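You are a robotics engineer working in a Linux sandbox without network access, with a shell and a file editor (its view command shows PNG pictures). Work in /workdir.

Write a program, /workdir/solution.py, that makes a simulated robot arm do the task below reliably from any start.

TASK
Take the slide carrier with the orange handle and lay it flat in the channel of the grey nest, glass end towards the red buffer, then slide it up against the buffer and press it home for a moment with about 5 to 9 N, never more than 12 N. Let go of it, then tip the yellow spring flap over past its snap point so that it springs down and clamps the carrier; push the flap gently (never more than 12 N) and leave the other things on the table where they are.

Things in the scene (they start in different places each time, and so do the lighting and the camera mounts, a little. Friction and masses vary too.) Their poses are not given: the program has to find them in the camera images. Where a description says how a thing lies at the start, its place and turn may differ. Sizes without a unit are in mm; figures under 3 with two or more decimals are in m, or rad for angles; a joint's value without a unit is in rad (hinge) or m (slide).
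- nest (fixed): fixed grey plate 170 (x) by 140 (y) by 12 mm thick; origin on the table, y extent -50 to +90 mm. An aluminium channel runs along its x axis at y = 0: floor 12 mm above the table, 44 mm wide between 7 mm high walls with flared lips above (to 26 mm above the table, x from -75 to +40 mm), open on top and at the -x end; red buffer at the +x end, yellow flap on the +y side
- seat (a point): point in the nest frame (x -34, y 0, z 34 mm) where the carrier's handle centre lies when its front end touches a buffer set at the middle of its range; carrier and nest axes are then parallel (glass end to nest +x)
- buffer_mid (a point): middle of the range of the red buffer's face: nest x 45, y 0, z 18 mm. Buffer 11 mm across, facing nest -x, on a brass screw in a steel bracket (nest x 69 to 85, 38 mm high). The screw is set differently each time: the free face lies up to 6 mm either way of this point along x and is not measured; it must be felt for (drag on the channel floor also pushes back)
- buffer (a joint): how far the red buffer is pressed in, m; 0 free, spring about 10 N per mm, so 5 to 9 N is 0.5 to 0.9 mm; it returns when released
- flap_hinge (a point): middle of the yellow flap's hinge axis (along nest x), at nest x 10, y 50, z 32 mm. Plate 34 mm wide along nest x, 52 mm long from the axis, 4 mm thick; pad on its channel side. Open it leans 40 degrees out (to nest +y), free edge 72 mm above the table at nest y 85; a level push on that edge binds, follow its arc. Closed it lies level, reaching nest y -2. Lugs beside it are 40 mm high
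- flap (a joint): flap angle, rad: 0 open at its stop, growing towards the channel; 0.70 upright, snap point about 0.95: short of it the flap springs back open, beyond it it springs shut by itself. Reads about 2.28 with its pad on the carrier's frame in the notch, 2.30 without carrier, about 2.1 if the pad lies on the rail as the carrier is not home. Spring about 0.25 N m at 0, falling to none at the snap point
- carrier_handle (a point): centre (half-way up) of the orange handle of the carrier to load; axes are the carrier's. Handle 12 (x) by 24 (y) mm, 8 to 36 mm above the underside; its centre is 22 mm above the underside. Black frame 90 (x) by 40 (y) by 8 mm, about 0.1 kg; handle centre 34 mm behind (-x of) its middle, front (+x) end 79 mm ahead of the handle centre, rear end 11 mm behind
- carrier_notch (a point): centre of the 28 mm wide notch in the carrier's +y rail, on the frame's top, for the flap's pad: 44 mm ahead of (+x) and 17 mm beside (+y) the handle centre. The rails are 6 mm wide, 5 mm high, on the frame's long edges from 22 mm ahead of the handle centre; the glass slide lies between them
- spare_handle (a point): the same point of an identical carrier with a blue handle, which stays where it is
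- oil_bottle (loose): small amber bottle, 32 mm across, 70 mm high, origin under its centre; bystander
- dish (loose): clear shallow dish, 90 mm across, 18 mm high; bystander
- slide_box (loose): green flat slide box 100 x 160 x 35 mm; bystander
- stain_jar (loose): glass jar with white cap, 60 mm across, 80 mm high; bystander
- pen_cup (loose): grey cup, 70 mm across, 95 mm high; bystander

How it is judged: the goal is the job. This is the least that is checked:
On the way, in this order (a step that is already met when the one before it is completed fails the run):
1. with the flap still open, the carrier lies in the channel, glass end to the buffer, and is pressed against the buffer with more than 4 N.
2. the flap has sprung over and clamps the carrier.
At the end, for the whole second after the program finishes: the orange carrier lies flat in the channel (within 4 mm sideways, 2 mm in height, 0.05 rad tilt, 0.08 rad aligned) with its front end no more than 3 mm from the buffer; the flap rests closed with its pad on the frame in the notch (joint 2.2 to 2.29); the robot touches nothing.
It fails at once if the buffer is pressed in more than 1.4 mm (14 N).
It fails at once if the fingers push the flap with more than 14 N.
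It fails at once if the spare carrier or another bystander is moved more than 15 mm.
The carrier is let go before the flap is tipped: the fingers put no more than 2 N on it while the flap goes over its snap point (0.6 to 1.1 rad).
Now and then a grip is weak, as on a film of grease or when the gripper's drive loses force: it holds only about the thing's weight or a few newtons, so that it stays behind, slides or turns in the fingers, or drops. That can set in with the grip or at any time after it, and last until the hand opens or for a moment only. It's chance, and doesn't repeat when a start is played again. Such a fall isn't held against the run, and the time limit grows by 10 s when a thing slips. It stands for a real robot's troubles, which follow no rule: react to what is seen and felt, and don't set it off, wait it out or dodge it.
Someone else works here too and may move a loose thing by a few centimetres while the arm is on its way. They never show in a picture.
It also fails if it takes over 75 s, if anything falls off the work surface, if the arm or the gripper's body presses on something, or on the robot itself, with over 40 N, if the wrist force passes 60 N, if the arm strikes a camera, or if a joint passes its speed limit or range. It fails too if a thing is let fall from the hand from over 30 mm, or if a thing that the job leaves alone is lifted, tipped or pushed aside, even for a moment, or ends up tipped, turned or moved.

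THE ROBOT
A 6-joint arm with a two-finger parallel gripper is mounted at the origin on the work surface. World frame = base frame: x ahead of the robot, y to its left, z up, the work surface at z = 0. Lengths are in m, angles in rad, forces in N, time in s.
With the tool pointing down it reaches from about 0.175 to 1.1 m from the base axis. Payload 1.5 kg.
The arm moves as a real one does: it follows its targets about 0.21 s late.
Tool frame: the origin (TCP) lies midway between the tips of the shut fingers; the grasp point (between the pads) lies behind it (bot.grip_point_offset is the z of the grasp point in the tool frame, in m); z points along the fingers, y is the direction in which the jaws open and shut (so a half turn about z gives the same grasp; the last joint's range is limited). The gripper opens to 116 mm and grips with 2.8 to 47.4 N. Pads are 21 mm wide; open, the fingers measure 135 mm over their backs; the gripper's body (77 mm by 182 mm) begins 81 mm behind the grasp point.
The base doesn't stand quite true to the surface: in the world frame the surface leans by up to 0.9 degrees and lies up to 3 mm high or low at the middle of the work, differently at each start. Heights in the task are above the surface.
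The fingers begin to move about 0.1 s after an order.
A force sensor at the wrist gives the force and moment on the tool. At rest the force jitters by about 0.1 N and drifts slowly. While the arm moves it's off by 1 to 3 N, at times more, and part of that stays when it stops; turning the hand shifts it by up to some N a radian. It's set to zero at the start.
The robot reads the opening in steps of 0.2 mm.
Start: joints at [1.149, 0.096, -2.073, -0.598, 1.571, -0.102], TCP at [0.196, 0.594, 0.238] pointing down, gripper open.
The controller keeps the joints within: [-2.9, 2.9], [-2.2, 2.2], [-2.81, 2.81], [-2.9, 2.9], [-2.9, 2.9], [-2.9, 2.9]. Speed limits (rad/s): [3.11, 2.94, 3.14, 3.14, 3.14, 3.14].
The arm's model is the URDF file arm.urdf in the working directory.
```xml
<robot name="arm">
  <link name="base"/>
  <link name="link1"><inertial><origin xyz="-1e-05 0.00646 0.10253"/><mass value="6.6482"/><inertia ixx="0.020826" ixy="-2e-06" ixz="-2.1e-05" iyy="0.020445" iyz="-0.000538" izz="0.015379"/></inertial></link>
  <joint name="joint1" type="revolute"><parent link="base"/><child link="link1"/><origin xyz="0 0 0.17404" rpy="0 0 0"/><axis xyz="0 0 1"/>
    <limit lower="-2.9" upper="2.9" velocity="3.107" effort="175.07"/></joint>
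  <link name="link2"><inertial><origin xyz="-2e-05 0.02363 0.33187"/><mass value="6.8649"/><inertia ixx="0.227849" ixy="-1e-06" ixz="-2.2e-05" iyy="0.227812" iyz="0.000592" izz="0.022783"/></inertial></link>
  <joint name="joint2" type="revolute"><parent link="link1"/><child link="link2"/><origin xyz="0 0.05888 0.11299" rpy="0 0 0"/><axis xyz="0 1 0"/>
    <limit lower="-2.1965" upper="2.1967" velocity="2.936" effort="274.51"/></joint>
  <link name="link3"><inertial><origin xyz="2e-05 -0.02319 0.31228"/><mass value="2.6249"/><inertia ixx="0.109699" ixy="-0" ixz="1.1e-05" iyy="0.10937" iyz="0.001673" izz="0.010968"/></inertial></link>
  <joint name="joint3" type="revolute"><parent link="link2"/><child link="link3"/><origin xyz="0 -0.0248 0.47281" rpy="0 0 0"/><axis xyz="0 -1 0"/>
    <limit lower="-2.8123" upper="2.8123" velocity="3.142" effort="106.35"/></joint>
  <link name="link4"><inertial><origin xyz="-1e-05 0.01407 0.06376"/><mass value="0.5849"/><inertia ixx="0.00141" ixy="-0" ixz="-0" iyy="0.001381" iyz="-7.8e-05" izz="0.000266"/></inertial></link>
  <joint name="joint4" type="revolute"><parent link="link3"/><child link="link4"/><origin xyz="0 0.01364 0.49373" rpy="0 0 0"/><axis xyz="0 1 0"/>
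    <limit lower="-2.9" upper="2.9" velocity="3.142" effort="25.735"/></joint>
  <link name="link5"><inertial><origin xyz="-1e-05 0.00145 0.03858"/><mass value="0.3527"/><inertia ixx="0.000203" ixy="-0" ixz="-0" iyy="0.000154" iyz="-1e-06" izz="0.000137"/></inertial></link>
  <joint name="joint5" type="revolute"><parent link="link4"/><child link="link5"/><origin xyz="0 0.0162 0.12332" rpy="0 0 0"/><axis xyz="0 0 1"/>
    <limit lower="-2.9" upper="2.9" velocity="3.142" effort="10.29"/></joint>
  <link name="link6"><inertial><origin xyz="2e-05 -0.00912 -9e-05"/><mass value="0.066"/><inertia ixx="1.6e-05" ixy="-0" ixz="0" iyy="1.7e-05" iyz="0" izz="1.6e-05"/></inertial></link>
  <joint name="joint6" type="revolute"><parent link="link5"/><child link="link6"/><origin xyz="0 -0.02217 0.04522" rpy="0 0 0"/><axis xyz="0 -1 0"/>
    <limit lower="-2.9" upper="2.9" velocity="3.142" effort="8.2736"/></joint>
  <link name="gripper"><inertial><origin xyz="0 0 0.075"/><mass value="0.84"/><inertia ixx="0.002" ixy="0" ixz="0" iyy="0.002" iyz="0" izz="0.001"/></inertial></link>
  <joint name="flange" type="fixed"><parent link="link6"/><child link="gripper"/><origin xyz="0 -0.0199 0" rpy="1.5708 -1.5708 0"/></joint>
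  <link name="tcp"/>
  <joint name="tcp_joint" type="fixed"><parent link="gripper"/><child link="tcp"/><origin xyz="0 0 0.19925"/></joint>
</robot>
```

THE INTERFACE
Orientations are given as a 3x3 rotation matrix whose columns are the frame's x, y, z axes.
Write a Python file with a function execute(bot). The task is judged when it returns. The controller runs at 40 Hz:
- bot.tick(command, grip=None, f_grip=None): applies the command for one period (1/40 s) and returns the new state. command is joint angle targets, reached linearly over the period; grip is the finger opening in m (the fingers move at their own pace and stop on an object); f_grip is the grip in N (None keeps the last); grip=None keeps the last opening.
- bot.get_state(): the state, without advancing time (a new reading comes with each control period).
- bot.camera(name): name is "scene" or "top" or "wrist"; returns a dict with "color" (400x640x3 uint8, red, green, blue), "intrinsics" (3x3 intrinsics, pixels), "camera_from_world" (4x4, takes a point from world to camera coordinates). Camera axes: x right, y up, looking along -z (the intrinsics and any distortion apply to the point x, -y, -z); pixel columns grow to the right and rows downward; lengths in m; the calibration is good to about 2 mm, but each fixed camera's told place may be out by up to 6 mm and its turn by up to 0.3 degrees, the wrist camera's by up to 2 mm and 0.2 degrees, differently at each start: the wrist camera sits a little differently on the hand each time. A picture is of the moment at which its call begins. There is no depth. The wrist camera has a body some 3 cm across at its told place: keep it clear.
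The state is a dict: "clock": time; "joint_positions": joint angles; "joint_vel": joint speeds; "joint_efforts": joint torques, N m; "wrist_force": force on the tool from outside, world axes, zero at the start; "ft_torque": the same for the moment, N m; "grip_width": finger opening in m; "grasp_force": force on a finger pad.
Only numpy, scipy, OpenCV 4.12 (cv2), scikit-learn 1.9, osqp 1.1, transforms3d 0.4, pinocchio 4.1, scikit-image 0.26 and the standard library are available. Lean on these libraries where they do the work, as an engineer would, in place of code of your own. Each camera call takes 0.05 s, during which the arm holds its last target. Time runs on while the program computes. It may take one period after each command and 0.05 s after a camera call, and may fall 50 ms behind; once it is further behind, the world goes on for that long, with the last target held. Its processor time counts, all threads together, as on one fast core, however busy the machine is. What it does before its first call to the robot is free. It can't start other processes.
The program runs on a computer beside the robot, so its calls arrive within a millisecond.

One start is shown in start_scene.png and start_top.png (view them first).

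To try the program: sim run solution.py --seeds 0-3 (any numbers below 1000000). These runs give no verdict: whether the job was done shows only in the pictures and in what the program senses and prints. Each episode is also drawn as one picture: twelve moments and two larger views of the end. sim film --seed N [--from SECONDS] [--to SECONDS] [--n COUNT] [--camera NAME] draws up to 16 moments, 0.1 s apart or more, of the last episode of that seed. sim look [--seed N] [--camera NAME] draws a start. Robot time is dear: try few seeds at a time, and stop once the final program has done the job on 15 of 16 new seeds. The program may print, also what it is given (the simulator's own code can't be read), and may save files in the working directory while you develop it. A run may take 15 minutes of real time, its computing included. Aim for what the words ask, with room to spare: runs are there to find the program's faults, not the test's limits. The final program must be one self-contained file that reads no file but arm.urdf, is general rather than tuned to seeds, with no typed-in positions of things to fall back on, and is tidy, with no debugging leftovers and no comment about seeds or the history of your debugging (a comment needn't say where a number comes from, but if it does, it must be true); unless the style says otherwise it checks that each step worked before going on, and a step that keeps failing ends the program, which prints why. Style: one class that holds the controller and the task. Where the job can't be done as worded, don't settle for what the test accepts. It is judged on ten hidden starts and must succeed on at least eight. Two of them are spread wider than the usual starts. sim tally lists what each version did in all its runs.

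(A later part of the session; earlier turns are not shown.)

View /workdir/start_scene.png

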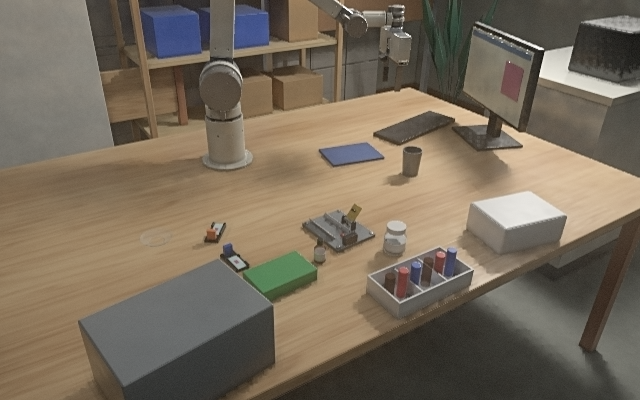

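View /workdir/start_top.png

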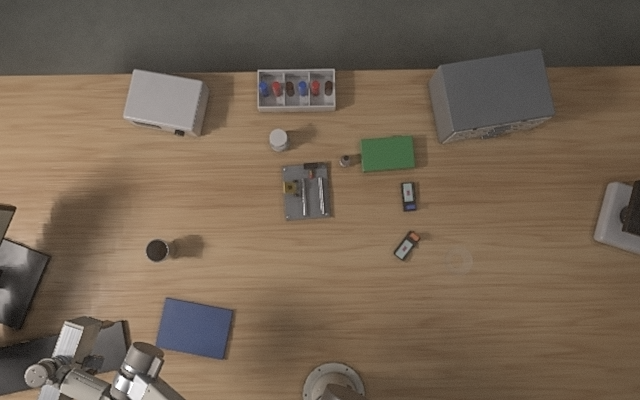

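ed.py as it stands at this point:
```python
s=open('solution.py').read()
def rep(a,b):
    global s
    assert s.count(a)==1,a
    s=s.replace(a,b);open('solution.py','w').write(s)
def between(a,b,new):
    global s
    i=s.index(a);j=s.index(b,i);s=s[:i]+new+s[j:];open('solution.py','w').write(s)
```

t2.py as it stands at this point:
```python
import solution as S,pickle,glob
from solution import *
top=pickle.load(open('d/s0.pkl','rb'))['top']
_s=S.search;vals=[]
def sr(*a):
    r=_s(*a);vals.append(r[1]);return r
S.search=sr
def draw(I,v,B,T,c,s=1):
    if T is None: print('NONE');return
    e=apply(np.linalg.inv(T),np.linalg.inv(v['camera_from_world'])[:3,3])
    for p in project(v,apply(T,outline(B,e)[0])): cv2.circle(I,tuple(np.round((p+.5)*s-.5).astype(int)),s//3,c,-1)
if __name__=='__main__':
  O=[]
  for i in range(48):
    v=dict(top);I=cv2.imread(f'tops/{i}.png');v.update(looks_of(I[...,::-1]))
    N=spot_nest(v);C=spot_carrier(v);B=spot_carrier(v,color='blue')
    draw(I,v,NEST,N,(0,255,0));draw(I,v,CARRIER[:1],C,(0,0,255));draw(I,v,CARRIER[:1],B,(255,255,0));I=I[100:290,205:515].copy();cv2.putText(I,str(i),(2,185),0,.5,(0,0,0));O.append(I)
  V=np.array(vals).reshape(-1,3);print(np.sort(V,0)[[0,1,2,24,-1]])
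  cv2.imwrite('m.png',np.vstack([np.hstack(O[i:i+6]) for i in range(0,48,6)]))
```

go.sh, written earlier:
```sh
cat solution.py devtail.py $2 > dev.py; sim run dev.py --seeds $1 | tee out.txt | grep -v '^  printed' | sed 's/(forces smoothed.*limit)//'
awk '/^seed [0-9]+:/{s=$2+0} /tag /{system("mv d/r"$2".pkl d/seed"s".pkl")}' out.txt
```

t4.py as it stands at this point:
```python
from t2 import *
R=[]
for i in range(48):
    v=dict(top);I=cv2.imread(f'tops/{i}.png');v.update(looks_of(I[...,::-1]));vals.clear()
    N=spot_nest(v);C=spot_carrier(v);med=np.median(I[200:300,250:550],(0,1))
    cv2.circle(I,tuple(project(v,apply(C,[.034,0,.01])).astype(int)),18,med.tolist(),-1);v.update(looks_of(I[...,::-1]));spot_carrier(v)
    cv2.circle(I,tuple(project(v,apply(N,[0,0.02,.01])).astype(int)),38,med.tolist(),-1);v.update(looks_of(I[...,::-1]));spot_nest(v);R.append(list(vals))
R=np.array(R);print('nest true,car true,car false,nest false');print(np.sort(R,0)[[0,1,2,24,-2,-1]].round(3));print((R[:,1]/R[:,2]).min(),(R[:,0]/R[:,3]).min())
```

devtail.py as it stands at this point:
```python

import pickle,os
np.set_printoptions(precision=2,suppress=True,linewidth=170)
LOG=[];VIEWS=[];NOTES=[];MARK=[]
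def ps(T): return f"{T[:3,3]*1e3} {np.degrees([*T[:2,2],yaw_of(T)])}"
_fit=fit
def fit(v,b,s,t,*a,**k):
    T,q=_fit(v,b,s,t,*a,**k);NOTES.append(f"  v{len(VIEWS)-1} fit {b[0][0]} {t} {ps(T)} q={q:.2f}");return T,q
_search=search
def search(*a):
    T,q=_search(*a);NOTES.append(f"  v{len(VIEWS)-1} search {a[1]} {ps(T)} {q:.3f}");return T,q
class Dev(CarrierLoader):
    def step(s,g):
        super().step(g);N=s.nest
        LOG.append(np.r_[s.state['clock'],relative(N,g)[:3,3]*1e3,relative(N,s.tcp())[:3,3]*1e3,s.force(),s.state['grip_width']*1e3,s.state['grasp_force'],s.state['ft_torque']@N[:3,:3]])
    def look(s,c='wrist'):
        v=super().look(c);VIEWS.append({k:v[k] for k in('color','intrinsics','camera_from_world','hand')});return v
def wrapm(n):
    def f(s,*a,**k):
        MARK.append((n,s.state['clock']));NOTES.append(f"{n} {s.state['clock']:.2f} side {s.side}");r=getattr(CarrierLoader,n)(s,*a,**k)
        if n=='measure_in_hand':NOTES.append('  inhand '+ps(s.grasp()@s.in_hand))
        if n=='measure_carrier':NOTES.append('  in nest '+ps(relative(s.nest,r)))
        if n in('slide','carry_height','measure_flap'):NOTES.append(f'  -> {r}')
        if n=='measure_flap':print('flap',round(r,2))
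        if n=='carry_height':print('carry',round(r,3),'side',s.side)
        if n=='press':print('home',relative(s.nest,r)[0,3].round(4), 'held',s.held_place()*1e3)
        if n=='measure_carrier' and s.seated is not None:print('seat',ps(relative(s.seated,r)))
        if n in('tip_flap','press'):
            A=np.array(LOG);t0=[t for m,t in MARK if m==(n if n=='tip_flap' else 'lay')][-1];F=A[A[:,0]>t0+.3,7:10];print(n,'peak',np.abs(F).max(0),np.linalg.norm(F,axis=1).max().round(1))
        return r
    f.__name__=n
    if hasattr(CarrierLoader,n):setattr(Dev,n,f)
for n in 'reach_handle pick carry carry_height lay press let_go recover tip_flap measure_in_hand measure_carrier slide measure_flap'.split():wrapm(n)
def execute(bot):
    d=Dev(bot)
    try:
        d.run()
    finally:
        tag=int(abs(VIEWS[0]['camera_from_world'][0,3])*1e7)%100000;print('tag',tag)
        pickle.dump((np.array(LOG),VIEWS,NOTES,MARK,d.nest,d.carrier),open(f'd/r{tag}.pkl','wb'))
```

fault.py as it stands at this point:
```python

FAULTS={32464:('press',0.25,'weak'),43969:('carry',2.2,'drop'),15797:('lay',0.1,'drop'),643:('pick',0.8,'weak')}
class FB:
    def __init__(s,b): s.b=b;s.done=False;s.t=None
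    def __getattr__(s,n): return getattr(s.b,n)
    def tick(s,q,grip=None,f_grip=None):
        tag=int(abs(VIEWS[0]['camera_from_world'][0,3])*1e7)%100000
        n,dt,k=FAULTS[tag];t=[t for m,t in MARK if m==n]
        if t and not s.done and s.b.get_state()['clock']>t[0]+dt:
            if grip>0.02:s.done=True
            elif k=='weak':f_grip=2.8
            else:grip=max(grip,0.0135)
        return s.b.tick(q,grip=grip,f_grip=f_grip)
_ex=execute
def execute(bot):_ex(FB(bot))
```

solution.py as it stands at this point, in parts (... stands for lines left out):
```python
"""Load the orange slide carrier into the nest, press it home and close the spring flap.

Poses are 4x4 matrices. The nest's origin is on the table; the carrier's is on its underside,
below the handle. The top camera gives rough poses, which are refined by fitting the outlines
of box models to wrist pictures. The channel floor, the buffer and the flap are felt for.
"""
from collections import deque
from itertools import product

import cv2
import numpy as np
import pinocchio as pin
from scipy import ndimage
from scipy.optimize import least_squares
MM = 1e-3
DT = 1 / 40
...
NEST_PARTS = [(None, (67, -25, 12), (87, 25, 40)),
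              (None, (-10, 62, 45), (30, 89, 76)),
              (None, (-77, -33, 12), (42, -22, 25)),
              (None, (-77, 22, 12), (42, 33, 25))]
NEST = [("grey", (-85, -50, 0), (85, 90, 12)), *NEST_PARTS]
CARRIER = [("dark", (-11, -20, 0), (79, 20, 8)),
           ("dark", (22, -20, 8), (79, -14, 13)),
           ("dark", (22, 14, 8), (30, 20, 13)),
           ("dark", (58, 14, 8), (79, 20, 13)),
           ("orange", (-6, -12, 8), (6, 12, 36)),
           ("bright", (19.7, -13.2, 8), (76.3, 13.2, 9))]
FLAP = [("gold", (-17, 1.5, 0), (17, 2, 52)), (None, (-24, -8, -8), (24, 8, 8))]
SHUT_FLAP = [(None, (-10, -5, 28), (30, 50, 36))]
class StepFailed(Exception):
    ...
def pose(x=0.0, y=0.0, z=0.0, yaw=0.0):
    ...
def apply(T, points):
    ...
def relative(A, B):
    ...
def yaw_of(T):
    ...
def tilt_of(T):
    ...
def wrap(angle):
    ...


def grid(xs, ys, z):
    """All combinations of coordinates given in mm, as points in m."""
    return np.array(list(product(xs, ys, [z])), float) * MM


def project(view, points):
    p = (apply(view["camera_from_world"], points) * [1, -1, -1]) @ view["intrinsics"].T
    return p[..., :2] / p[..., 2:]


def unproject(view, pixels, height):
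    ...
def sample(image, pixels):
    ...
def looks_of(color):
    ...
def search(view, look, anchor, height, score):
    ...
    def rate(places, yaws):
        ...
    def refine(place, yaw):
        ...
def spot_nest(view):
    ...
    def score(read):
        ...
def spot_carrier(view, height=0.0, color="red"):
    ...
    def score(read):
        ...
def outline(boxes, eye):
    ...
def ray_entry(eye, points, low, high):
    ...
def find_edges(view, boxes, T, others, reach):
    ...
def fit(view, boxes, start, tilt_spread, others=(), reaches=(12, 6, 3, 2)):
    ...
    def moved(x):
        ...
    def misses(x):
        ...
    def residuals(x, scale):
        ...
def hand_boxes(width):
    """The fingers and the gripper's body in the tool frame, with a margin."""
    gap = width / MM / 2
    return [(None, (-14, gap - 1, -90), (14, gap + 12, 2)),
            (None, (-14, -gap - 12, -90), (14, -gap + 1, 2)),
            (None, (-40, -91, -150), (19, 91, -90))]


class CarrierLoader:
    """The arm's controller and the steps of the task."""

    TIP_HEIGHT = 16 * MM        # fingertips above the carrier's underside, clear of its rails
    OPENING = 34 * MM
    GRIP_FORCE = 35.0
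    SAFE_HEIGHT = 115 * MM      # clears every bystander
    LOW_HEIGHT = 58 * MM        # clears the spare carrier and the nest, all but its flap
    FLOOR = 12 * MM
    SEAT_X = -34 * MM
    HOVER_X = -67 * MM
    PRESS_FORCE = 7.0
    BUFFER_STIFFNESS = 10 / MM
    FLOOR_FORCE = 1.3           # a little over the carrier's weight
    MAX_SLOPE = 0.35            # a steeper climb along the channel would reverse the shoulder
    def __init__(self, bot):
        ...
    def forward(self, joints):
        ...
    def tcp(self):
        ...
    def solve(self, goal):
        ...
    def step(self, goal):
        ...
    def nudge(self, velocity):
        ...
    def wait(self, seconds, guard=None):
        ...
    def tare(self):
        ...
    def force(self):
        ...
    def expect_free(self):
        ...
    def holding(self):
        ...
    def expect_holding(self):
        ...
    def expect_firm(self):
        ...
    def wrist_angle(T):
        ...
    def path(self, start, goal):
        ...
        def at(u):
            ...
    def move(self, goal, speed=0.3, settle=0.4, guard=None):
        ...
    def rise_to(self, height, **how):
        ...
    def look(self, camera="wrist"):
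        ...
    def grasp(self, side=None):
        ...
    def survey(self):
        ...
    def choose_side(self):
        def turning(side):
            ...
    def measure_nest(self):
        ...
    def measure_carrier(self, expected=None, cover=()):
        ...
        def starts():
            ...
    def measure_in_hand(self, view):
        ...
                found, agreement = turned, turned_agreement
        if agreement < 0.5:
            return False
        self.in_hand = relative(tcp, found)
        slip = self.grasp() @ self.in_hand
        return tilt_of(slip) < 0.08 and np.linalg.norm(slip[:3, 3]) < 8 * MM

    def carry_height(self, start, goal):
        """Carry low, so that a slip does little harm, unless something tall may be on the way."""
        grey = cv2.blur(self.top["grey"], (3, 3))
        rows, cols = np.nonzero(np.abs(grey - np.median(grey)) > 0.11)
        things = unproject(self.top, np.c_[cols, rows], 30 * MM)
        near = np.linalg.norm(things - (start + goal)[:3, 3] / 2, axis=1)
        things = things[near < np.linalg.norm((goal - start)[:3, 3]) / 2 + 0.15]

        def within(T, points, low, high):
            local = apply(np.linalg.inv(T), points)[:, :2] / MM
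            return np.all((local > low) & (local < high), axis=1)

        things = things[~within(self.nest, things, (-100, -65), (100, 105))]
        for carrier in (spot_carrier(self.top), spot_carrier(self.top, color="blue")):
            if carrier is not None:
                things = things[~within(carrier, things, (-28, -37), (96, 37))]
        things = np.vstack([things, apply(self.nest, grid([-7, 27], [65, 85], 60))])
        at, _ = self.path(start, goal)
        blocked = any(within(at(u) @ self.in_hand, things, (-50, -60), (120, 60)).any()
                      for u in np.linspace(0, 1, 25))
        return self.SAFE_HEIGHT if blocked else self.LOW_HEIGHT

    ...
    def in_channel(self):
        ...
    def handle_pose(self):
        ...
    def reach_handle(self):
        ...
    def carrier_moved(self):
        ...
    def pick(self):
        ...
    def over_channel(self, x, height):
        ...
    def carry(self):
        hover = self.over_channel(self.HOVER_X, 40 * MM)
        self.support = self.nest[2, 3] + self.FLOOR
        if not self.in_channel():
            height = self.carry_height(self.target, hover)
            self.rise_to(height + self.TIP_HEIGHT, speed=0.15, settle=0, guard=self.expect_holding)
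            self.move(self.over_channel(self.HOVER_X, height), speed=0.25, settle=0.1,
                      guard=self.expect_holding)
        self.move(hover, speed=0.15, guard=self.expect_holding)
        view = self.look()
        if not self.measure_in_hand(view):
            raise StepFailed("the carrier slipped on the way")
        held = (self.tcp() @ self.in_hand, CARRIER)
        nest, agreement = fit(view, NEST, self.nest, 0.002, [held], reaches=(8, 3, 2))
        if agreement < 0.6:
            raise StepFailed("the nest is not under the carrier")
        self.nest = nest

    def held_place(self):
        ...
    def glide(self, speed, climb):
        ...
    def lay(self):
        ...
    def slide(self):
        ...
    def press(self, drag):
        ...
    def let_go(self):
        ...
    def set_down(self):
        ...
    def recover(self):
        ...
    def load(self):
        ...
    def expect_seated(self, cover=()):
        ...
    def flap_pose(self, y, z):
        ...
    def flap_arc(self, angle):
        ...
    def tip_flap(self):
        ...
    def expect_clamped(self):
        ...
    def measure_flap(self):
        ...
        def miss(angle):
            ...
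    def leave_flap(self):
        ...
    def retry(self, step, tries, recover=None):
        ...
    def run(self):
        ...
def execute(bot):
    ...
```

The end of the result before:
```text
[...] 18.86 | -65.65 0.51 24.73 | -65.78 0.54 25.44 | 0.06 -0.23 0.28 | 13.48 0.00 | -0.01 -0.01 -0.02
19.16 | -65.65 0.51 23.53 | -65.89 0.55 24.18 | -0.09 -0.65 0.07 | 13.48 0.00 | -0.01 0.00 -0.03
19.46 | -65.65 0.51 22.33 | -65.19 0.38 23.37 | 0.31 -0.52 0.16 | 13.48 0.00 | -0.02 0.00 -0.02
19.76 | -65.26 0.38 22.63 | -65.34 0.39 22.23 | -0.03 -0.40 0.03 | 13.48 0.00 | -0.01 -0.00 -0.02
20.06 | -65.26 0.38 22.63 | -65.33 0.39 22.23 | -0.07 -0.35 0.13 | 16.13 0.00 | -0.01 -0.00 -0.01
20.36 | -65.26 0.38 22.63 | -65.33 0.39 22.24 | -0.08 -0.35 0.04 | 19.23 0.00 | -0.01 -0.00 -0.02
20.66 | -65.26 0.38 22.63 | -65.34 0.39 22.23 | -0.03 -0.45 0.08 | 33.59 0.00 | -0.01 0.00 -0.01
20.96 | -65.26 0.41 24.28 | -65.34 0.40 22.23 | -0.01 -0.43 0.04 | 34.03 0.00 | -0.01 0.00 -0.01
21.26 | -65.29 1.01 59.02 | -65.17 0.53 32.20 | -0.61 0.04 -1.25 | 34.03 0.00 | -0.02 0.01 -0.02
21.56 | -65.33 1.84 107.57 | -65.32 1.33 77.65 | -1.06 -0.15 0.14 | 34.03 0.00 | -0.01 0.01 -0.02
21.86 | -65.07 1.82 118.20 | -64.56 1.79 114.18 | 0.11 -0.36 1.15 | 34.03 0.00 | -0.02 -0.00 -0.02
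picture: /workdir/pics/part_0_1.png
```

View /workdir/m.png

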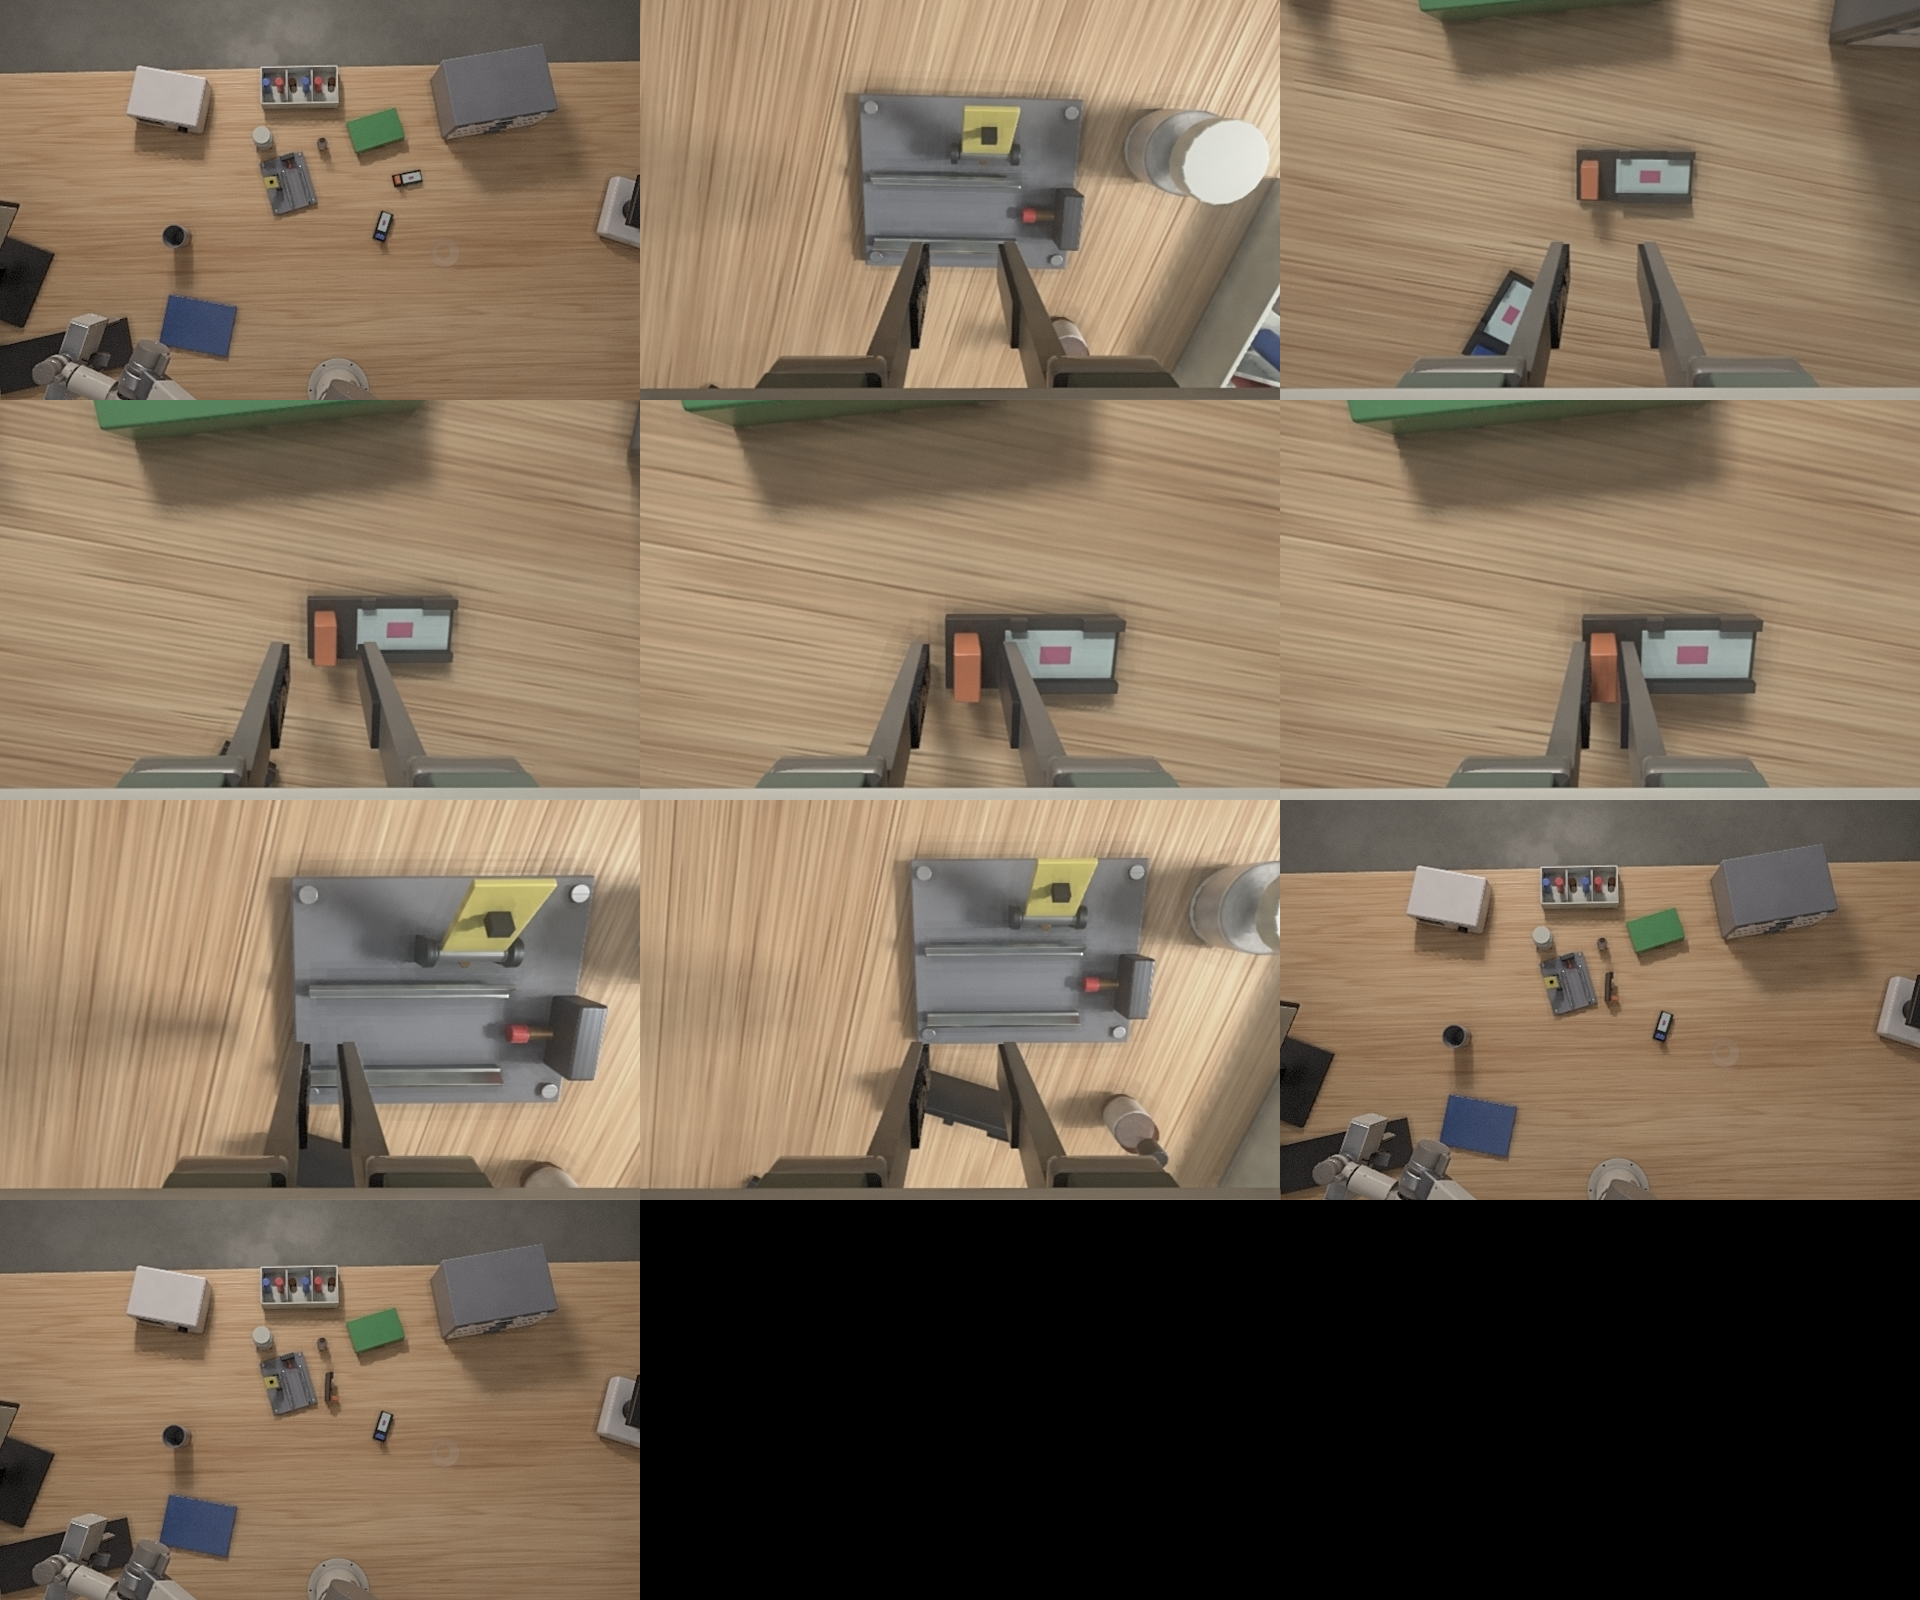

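```bash
cd /workdir; python - <<'E'
from ed import *
between("    def carry_height","    # Loading",'''    def tall_things(self):
        """Points of the top picture that may be tall: all that is not table or a known low thing."""
        grey = cv2.blur(self.top["grey"], (3, 3))
        green = ndimage.binary_opening(self.top["red"] < -0.12, iterations=3) & (self.top["gold"] > 0)
        rows, cols = np.nonzero((np.abs(grey - np.median(grey)) > 0.11)
                                & ~ndimage.binary_dilation(green, iterations=5))
        things = unproject(self.top, np.c_[cols, rows], 30 * MM)
        things = things[~within(self.nest, things, (-100, -65), (100, 105))]
        for color in ("red", "blue"):
            carrier = spot_carrier(self.top, color=color)
            if carrier is not None:
                things = things[~within(carrier, things, (-28, -37), (96, 37))]
        return np.vstack([np.unique(things.round(2), axis=0), apply(self.nest, grid([-7, 27], [65, 85], 60))])

    def plan_route(self, start, goal):
        """Waypoints and height for the carry: low, so that a slip does little harm, if need be by a
        detour towards the base, and high only if no low way is clear."""
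        things = self.tall_things()
        middle = self.path(start, goal)[0](0.5)
        inward = -middle[:2, 3] / np.linalg.norm(middle[:2, 3])
        detours = [[pose(*inward * d) @ middle] for d in (0.06, 0.12)]
        detours.append([pose(*inward * 0.1) @ start, pose(*inward * 0.06) @ goal])
        for via in [[], *detours]:
            legs = [self.path(a, b)[0] for a, b in pairwise([start, *via, goal])]
            if not any(within(at(u) @ self.in_hand, things, (-50, -60), (120, 60)).any()
                       for at in legs for u in np.linspace(0, 1, 20)):
                return [*via, goal], self.LOW_HEIGHT
        return [goal], self.SAFE_HEIGHT

''')
rep("import product","import pairwise, product")
rep('''def project(''','''def within(T, points, low, high):
    """Which points lie over a rectangle, given in mm in the frame T."""
    local = apply(np.linalg.inv(T), points)[:, :2] / MM
    return np.all((local > low) & (local < high), axis=1)


def project(''')
between("            height = self.carry_height","        self.move(hover",'''            route, height = self.plan_route(self.target, hover)
            height += self.nest[2, 3] + self.TIP_HEIGHT
            self.rise_to(height, speed=0.15, settle=0, guard=self.expect_holding)
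            for stop in route:
                self.move(pose(z=height - stop[2, 3]) @ stop, speed=0.15, settle=0.1, guard=self.expect_holding)
''')
rep("LOW_HEIGHT = 58 * MM        # clears the spare carrier and the nest, all but its flap","LOW_HEIGHT = 56 * MM        # clears the spare carrier, the slide box and the nest, but not the flap")
E
sed -i "s/carry_height/plan_route/g; s/round(r,3),'side'/len(r[0]),r[1],'side'/; s/('slide','plan_route',/('slide',/" devtail.py
cat > t6.py <<'E'
from t2 import *
c=CarrierLoader.__new__(CarrierLoader);O=[];R=[]
for i in range(48):
    v=dict(top);I=cv2.imread(f'tops/{i}.png');v.update(looks_of(I[...,::-1]))
    c.top=v;c.nest=spot_nest(v);c.carrier=spot_carrier(v);c.side=1;c.choose_side();c.in_hand=np.linalg.inv(c.grasp())
    s=c.carrier@c.grasp();r,h=c.plan_route(s,c.over_channel(c.HOVER_X,.04));R.append((i,c.side,len(r),round(h*1e3)))
    for p in project(v,c.tall_things()):cv2.circle(I,tuple(p.astype(int)),1,(0,0,255),-1)
    for a,b in pairwise([s,*r]):
        for u in np.linspace(0,1,5):cv2.polylines(I,[project(v,apply(c.path(a,b)[0](u)@c.in_hand,grid([-11,79],[-20,20],0)[[0,1,3,2]])).astype(np.int32)],True,(255,0,0) if h<.1 else (0,255,255))
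    O.append(I[100:290,205:515])
print(R);cv2.imwrite('m.png',np.vstack([np.hstack(O[i:i+6]) for i in range(0,48,6)]))
E
python t6.py
```

View /workdir/m.png

```text
[(0, 1, 1, 56), (1, 1, 1, 56), (2, 1, 1, 56), (3, 1, 1, 56), (4, 1, 1, 56), (5, 1, 1, 56), (6, -1, 1, 56), (7, -1, 1, 56), (8, 1, 1, 56), (9, 1, 1, 56), (10, 1, 1, 56), (11, 1, 1, 56), (12, 1, 1, 56), (13, 1, 1, 56), (14, 1, 1, 56), (15, 1, 1, 56), (16, 1, 1, 56), (17, 1, 1, 56), (18, -1, 1, 56), (19, -1, 1, 56), (20, 1, 1, 56), (21, 1, 1, 56), (22, 1, 1, 56), (23, 1, 1, 56), (24, -1, 1, 56), (25, 1, 1, 56), (26, 1, 1, 56), (27, 1, 1, 56), (28, 1, 1, 56), (29, 1, 1, 56), (30, 1, 1, 56), (31, 1, 1, 56), (32, 1, 1, 56), (33, -1, 1, 56), (34, 1, 1, 56), (35, -1, 1, 56), (36, -1, 1, 56), (37, 1, 1, 56), (38, 1, 1, 56), (39, -1, 1, 56), (40, 1, 1, 56), (41, 1, 1, 56), (42, 1, 1, 56), (43, -1, 1, 56), (44, 1, 1, 56), (45, -1, 1, 56), (46, -1, 1, 56), (47, 1, 1, 56)]
```

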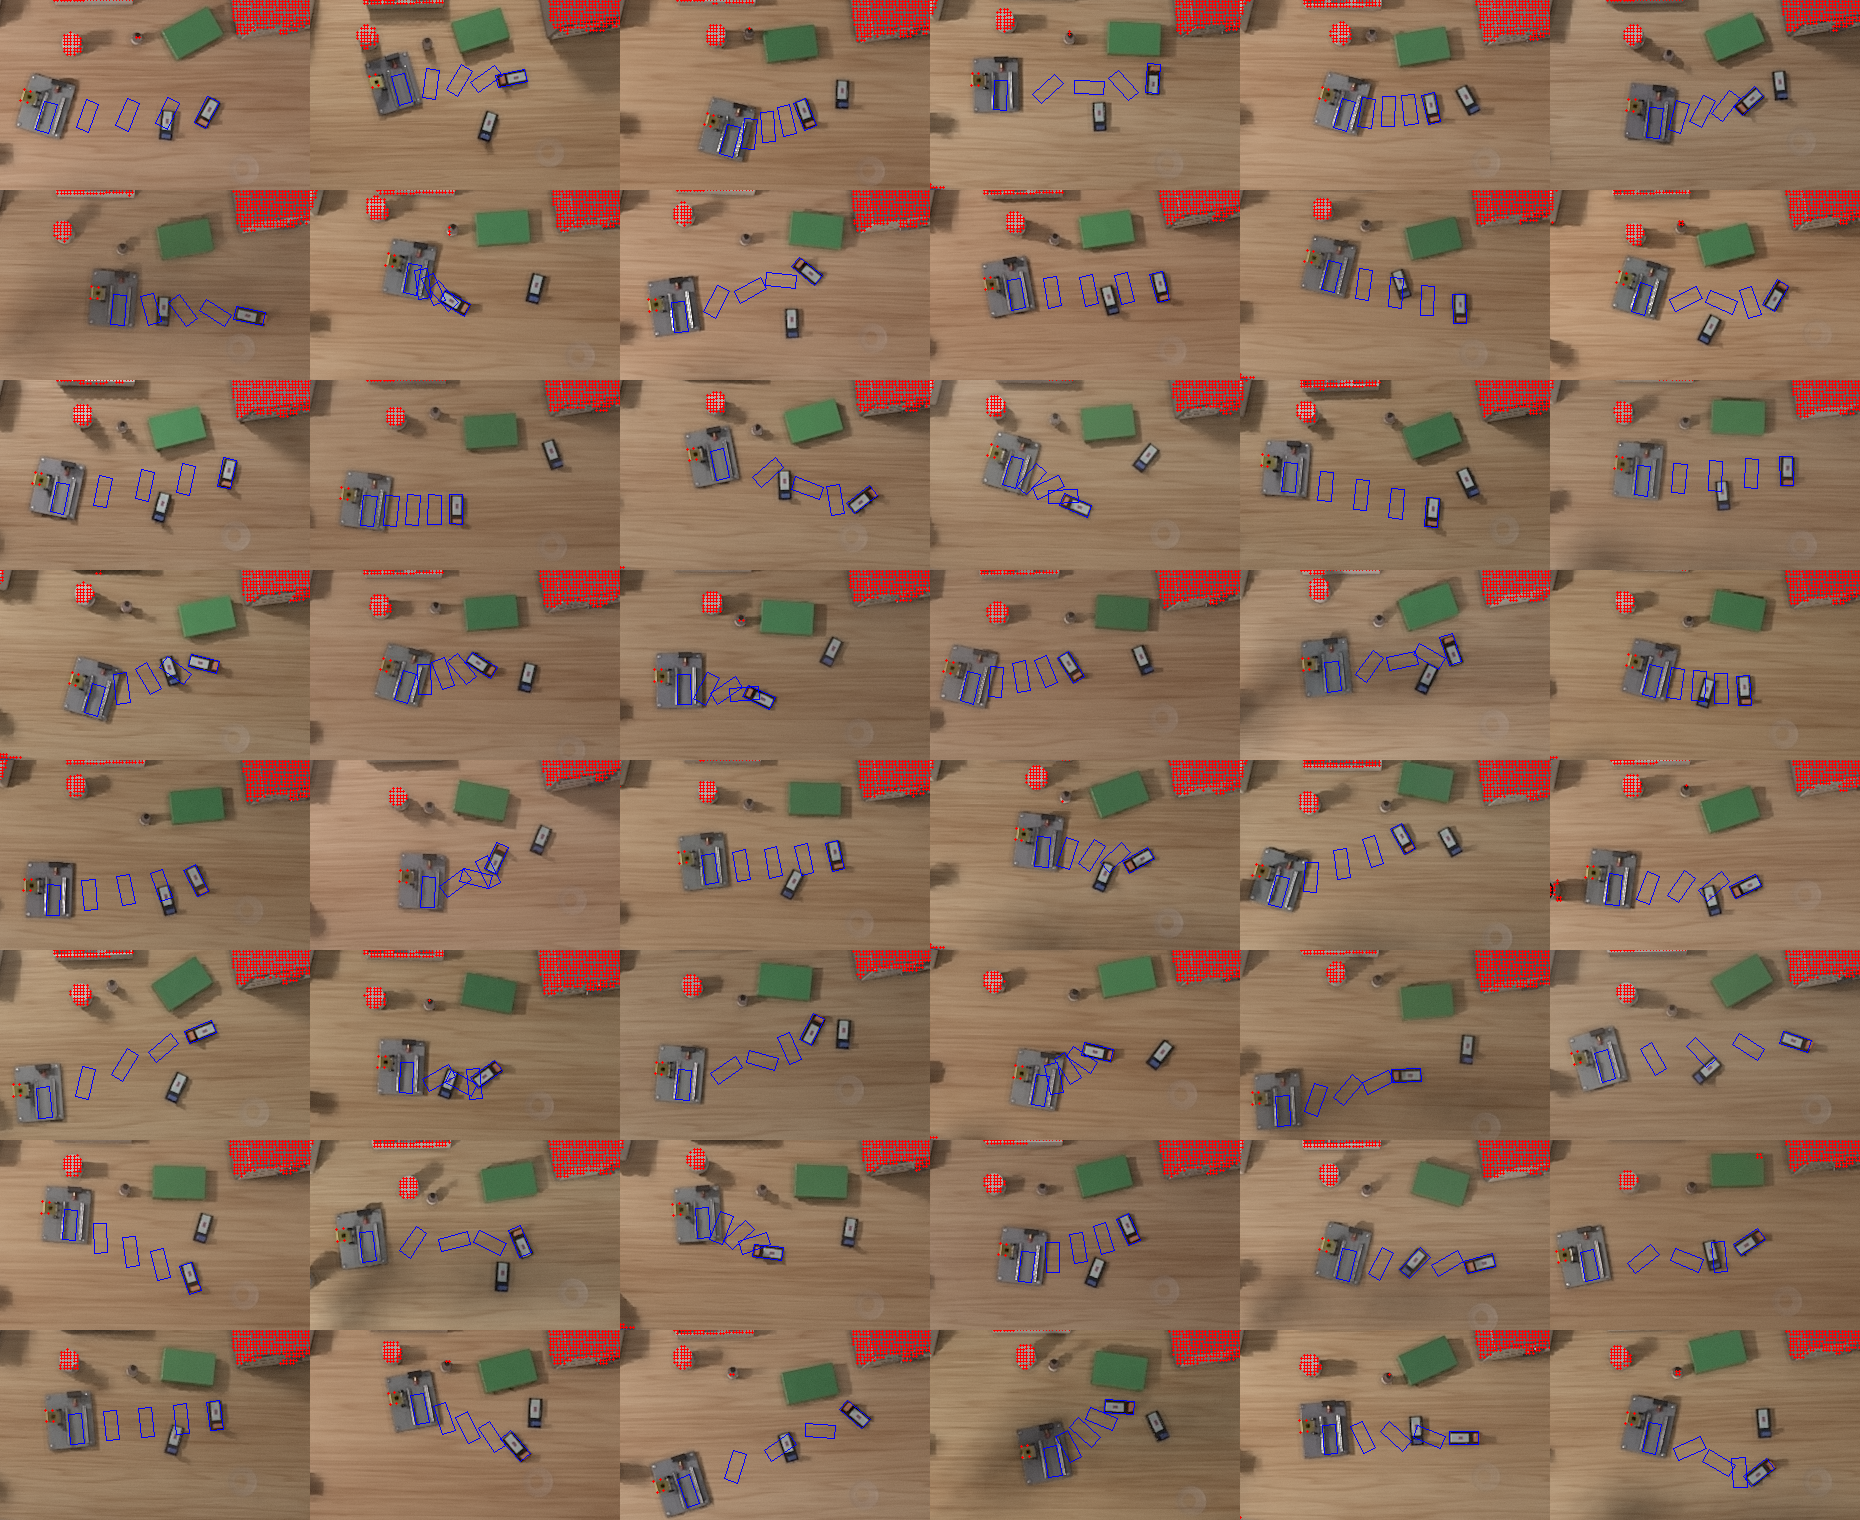

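```bash
cd /workdir; python - <<'E'
from ed import *
rep('''        rows, cols = np.nonzero((np.abs(grey - np.median(grey)) > 0.11)
                                & ~ndimage.binary_dilation(green, iterations=5))
''','''        dark_spot = self.top["bright"] < 0.55 * ndimage.grey_closing(self.top["bright"], 13)
        foreign = (np.abs(grey - np.median(grey)) > 0.09) | dark_spot
        rows, cols = np.nonzero(foreign & ~ndimage.binary_dilation(green, iterations=7))
''')
E
python t6.py; sed -i "s/^FAULTS=.*/FAULTS={43969:('carry',2.2,'drop'),15797:('carry',2.6,'drop')}/; s/else:grip=max(grip,0.0135)/elif s.b.get_state()['clock']<t[0]+dt+.4:grip=max(grip,0.0135)/" fault.py; bash go.sh 1,2 fault.py; bash go.sh 6,7,18
```

View /workdir/m.png

```text
[(0, 1, 1, 115), (1, 1, 2, 56), (2, 1, 1, 56), (3, 1, 1, 56), (4, 1, 1, 56), (5, 1, 1, 56), (6, -1, 1, 56), (7, -1, 1, 56), (8, 1, 1, 56), (9, 1, 1, 56), (10, 1, 1, 56), (11, 1, 1, 56), (12, 1, 1, 56), (13, 1, 1, 56), (14, 1, 1, 56), (15, 1, 1, 56), (16, 1, 1, 56), (17, 1, 1, 56), (18, -1, 2, 56), (19, -1, 1, 115), (20, 1, 1, 56), (21, 1, 1, 56), (22, 1, 1, 56), (23, 1, 1, 115), (24, -1, 1, 56), (25, 1, 1, 56), (26, 1, 1, 56), (27, 1, 1, 56), (28, 1, 1, 115), (29, 1, 3, 56), (30, 1, 1, 56), (31, 1, 1, 56), (32, 1, 1, 56), (33, -1, 1, 56), (34, 1, 1, 56), (35, -1, 1, 56), (36, -1, 1, 56), (37, 1, 1, 56), (38, 1, 1, 56), (39, -1, 1, 56), (40, 1, 1, 56), (41, 1, 1, 56), (42, 1, 1, 56), (43, -1, 1, 56), (44, 1, 1, 56), (45, -1, 1, 56), (46, -1, 1, 56), (47, 1, 1, 56)]
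seed 1: ran (46.53 s, 1.15 s of it while the program computed)
  peaks : {'wrist_N': 7.5, 'joint_speed': 0.42}
    carry 2 0.056 side 1
    load at 12.7 s: the carrier is not in the fingers
    carry 1 0.056 side 1
    pressed home with 6.9 N
    home -0.036 held [-35.35   0.03  12.84]
    press peak [7.14 0.89 3.65] 8.0
    seat [-0.03  1.07  2.05] [ 0.14  0.09 -0.22]
    flap 2.32
    tip_flap peak [1.81 4.19 4.06] 5.7
    flap 2.32
    seat [-1.65 -0.5  -0.98] [ 0.1   0.97 -0.06]
    done: the carrier is home and clamped
    tag 43969
seed 2: ran (45.41 s, 0.68 s of it while the program computed)
  peaks : {'wrist_N': 7.59, 'joint_speed': 0.49}; upsets: ['carrier was moved 19 mm at 3.8 s']
    carry 1 0.056 side 1
    load at 12.5 s: the carrier is not in the fingers
    pressed home with 6.9 N
    home -0.0329 held [-32.17  -0.15  12.17]
    press peak [7.17 0.68 3.75] 8.1
    seat [-0.05  0.37  0.96] [-0.08  0.02  0.23]
    flap 2.26
    tip_flap peak [1.35 3.84 4.26] 5.8
    flap 2.26
    seat [-0.33  0.86  0.43] [ 0.08 -0.01  0.25]
    done: the carrier is home and clamped
    tag 15797
seed 1 drawn, picture: /workdir/pics/film_20_1.png
seed 2 drawn, picture: /workdir/pics/film_20_2.png
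2 run
seed 6: ran (42.54 s, 0.87 s of it while the program computed)
  peaks : {'wrist_N': 7.52, 'joint_speed': 0.7}
    carry 1 0.056 side -1
    pressed home with 6.9 N
    home -0.0278 held [-27.15  -0.3   11.33]
    press peak [7.08 0.86 4.32] 8.3
    seat [ 0.08 -0.87 -0.07] [-0.16 -0.07 -0.04]
    flap 2.36
    tip_flap peak [1.78 4.14 4.34] 6.1
    flap 2.34
    seat [-0.89  0.14 -2.32] [-0.02 -0.01  0.13]
    done: the carrier is home and clamped
    tag 12338
seed 7: ran (37.24 s, 1.17 s of it while the program computed)
  peaks : {'wrist_N': 8.86, 'joint_speed': 0.64}
    carry 1 0.056 side -1
    pressed home with 6.7 N
    home -0.0364 held [-35.75  -0.04  11.18]
    press peak [7.14 0.5  6.26] 9.5
    seat [ 0.05 -0.69  0.66] [-0.21 -0.07 -0.11]
    flap 2.36
    tip_flap peak [1.61 4.17 4.15] 5.7
    flap 2.36
    seat [-0.41 -0.17 -0.43] [-0.   -0.05  0.19]
    done: the carrier is home and clamped
    tag 70175
seed 18: ran (42.31 s, 0.68 s of it while the program computed)
  peaks : {'wrist_N': 8.24, 'joint_speed': 0.79}; upsets: ['carrier was moved 35 mm at 4.7 s']
    carry 1 0.056 side -1
    pressed home with 6.8 N
    home -0.0278 held [-27.1   -0.08  10.61]
    press peak [7.03 0.76 5.38] 8.8
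    seat [-0.17 -0.91  0.16] [-0.06 -0.03 -0.14]
    flap 2.3
    tip_flap peak [2.02 4.08 3.88] 5.5
    flap 2.32
    seat [-1.12  0.65 -2.68] [-0.01  0.01  0.06]
    done: the carrier is home and clamped
    tag 7476
seed 6 drawn, picture: /workdir/pics/film_23_6.png
seed 7 drawn, picture: /workdir/pics/film_23_7.png
seed 18 drawn, picture: /workdir/pics/film_23_18.png
3 run
```

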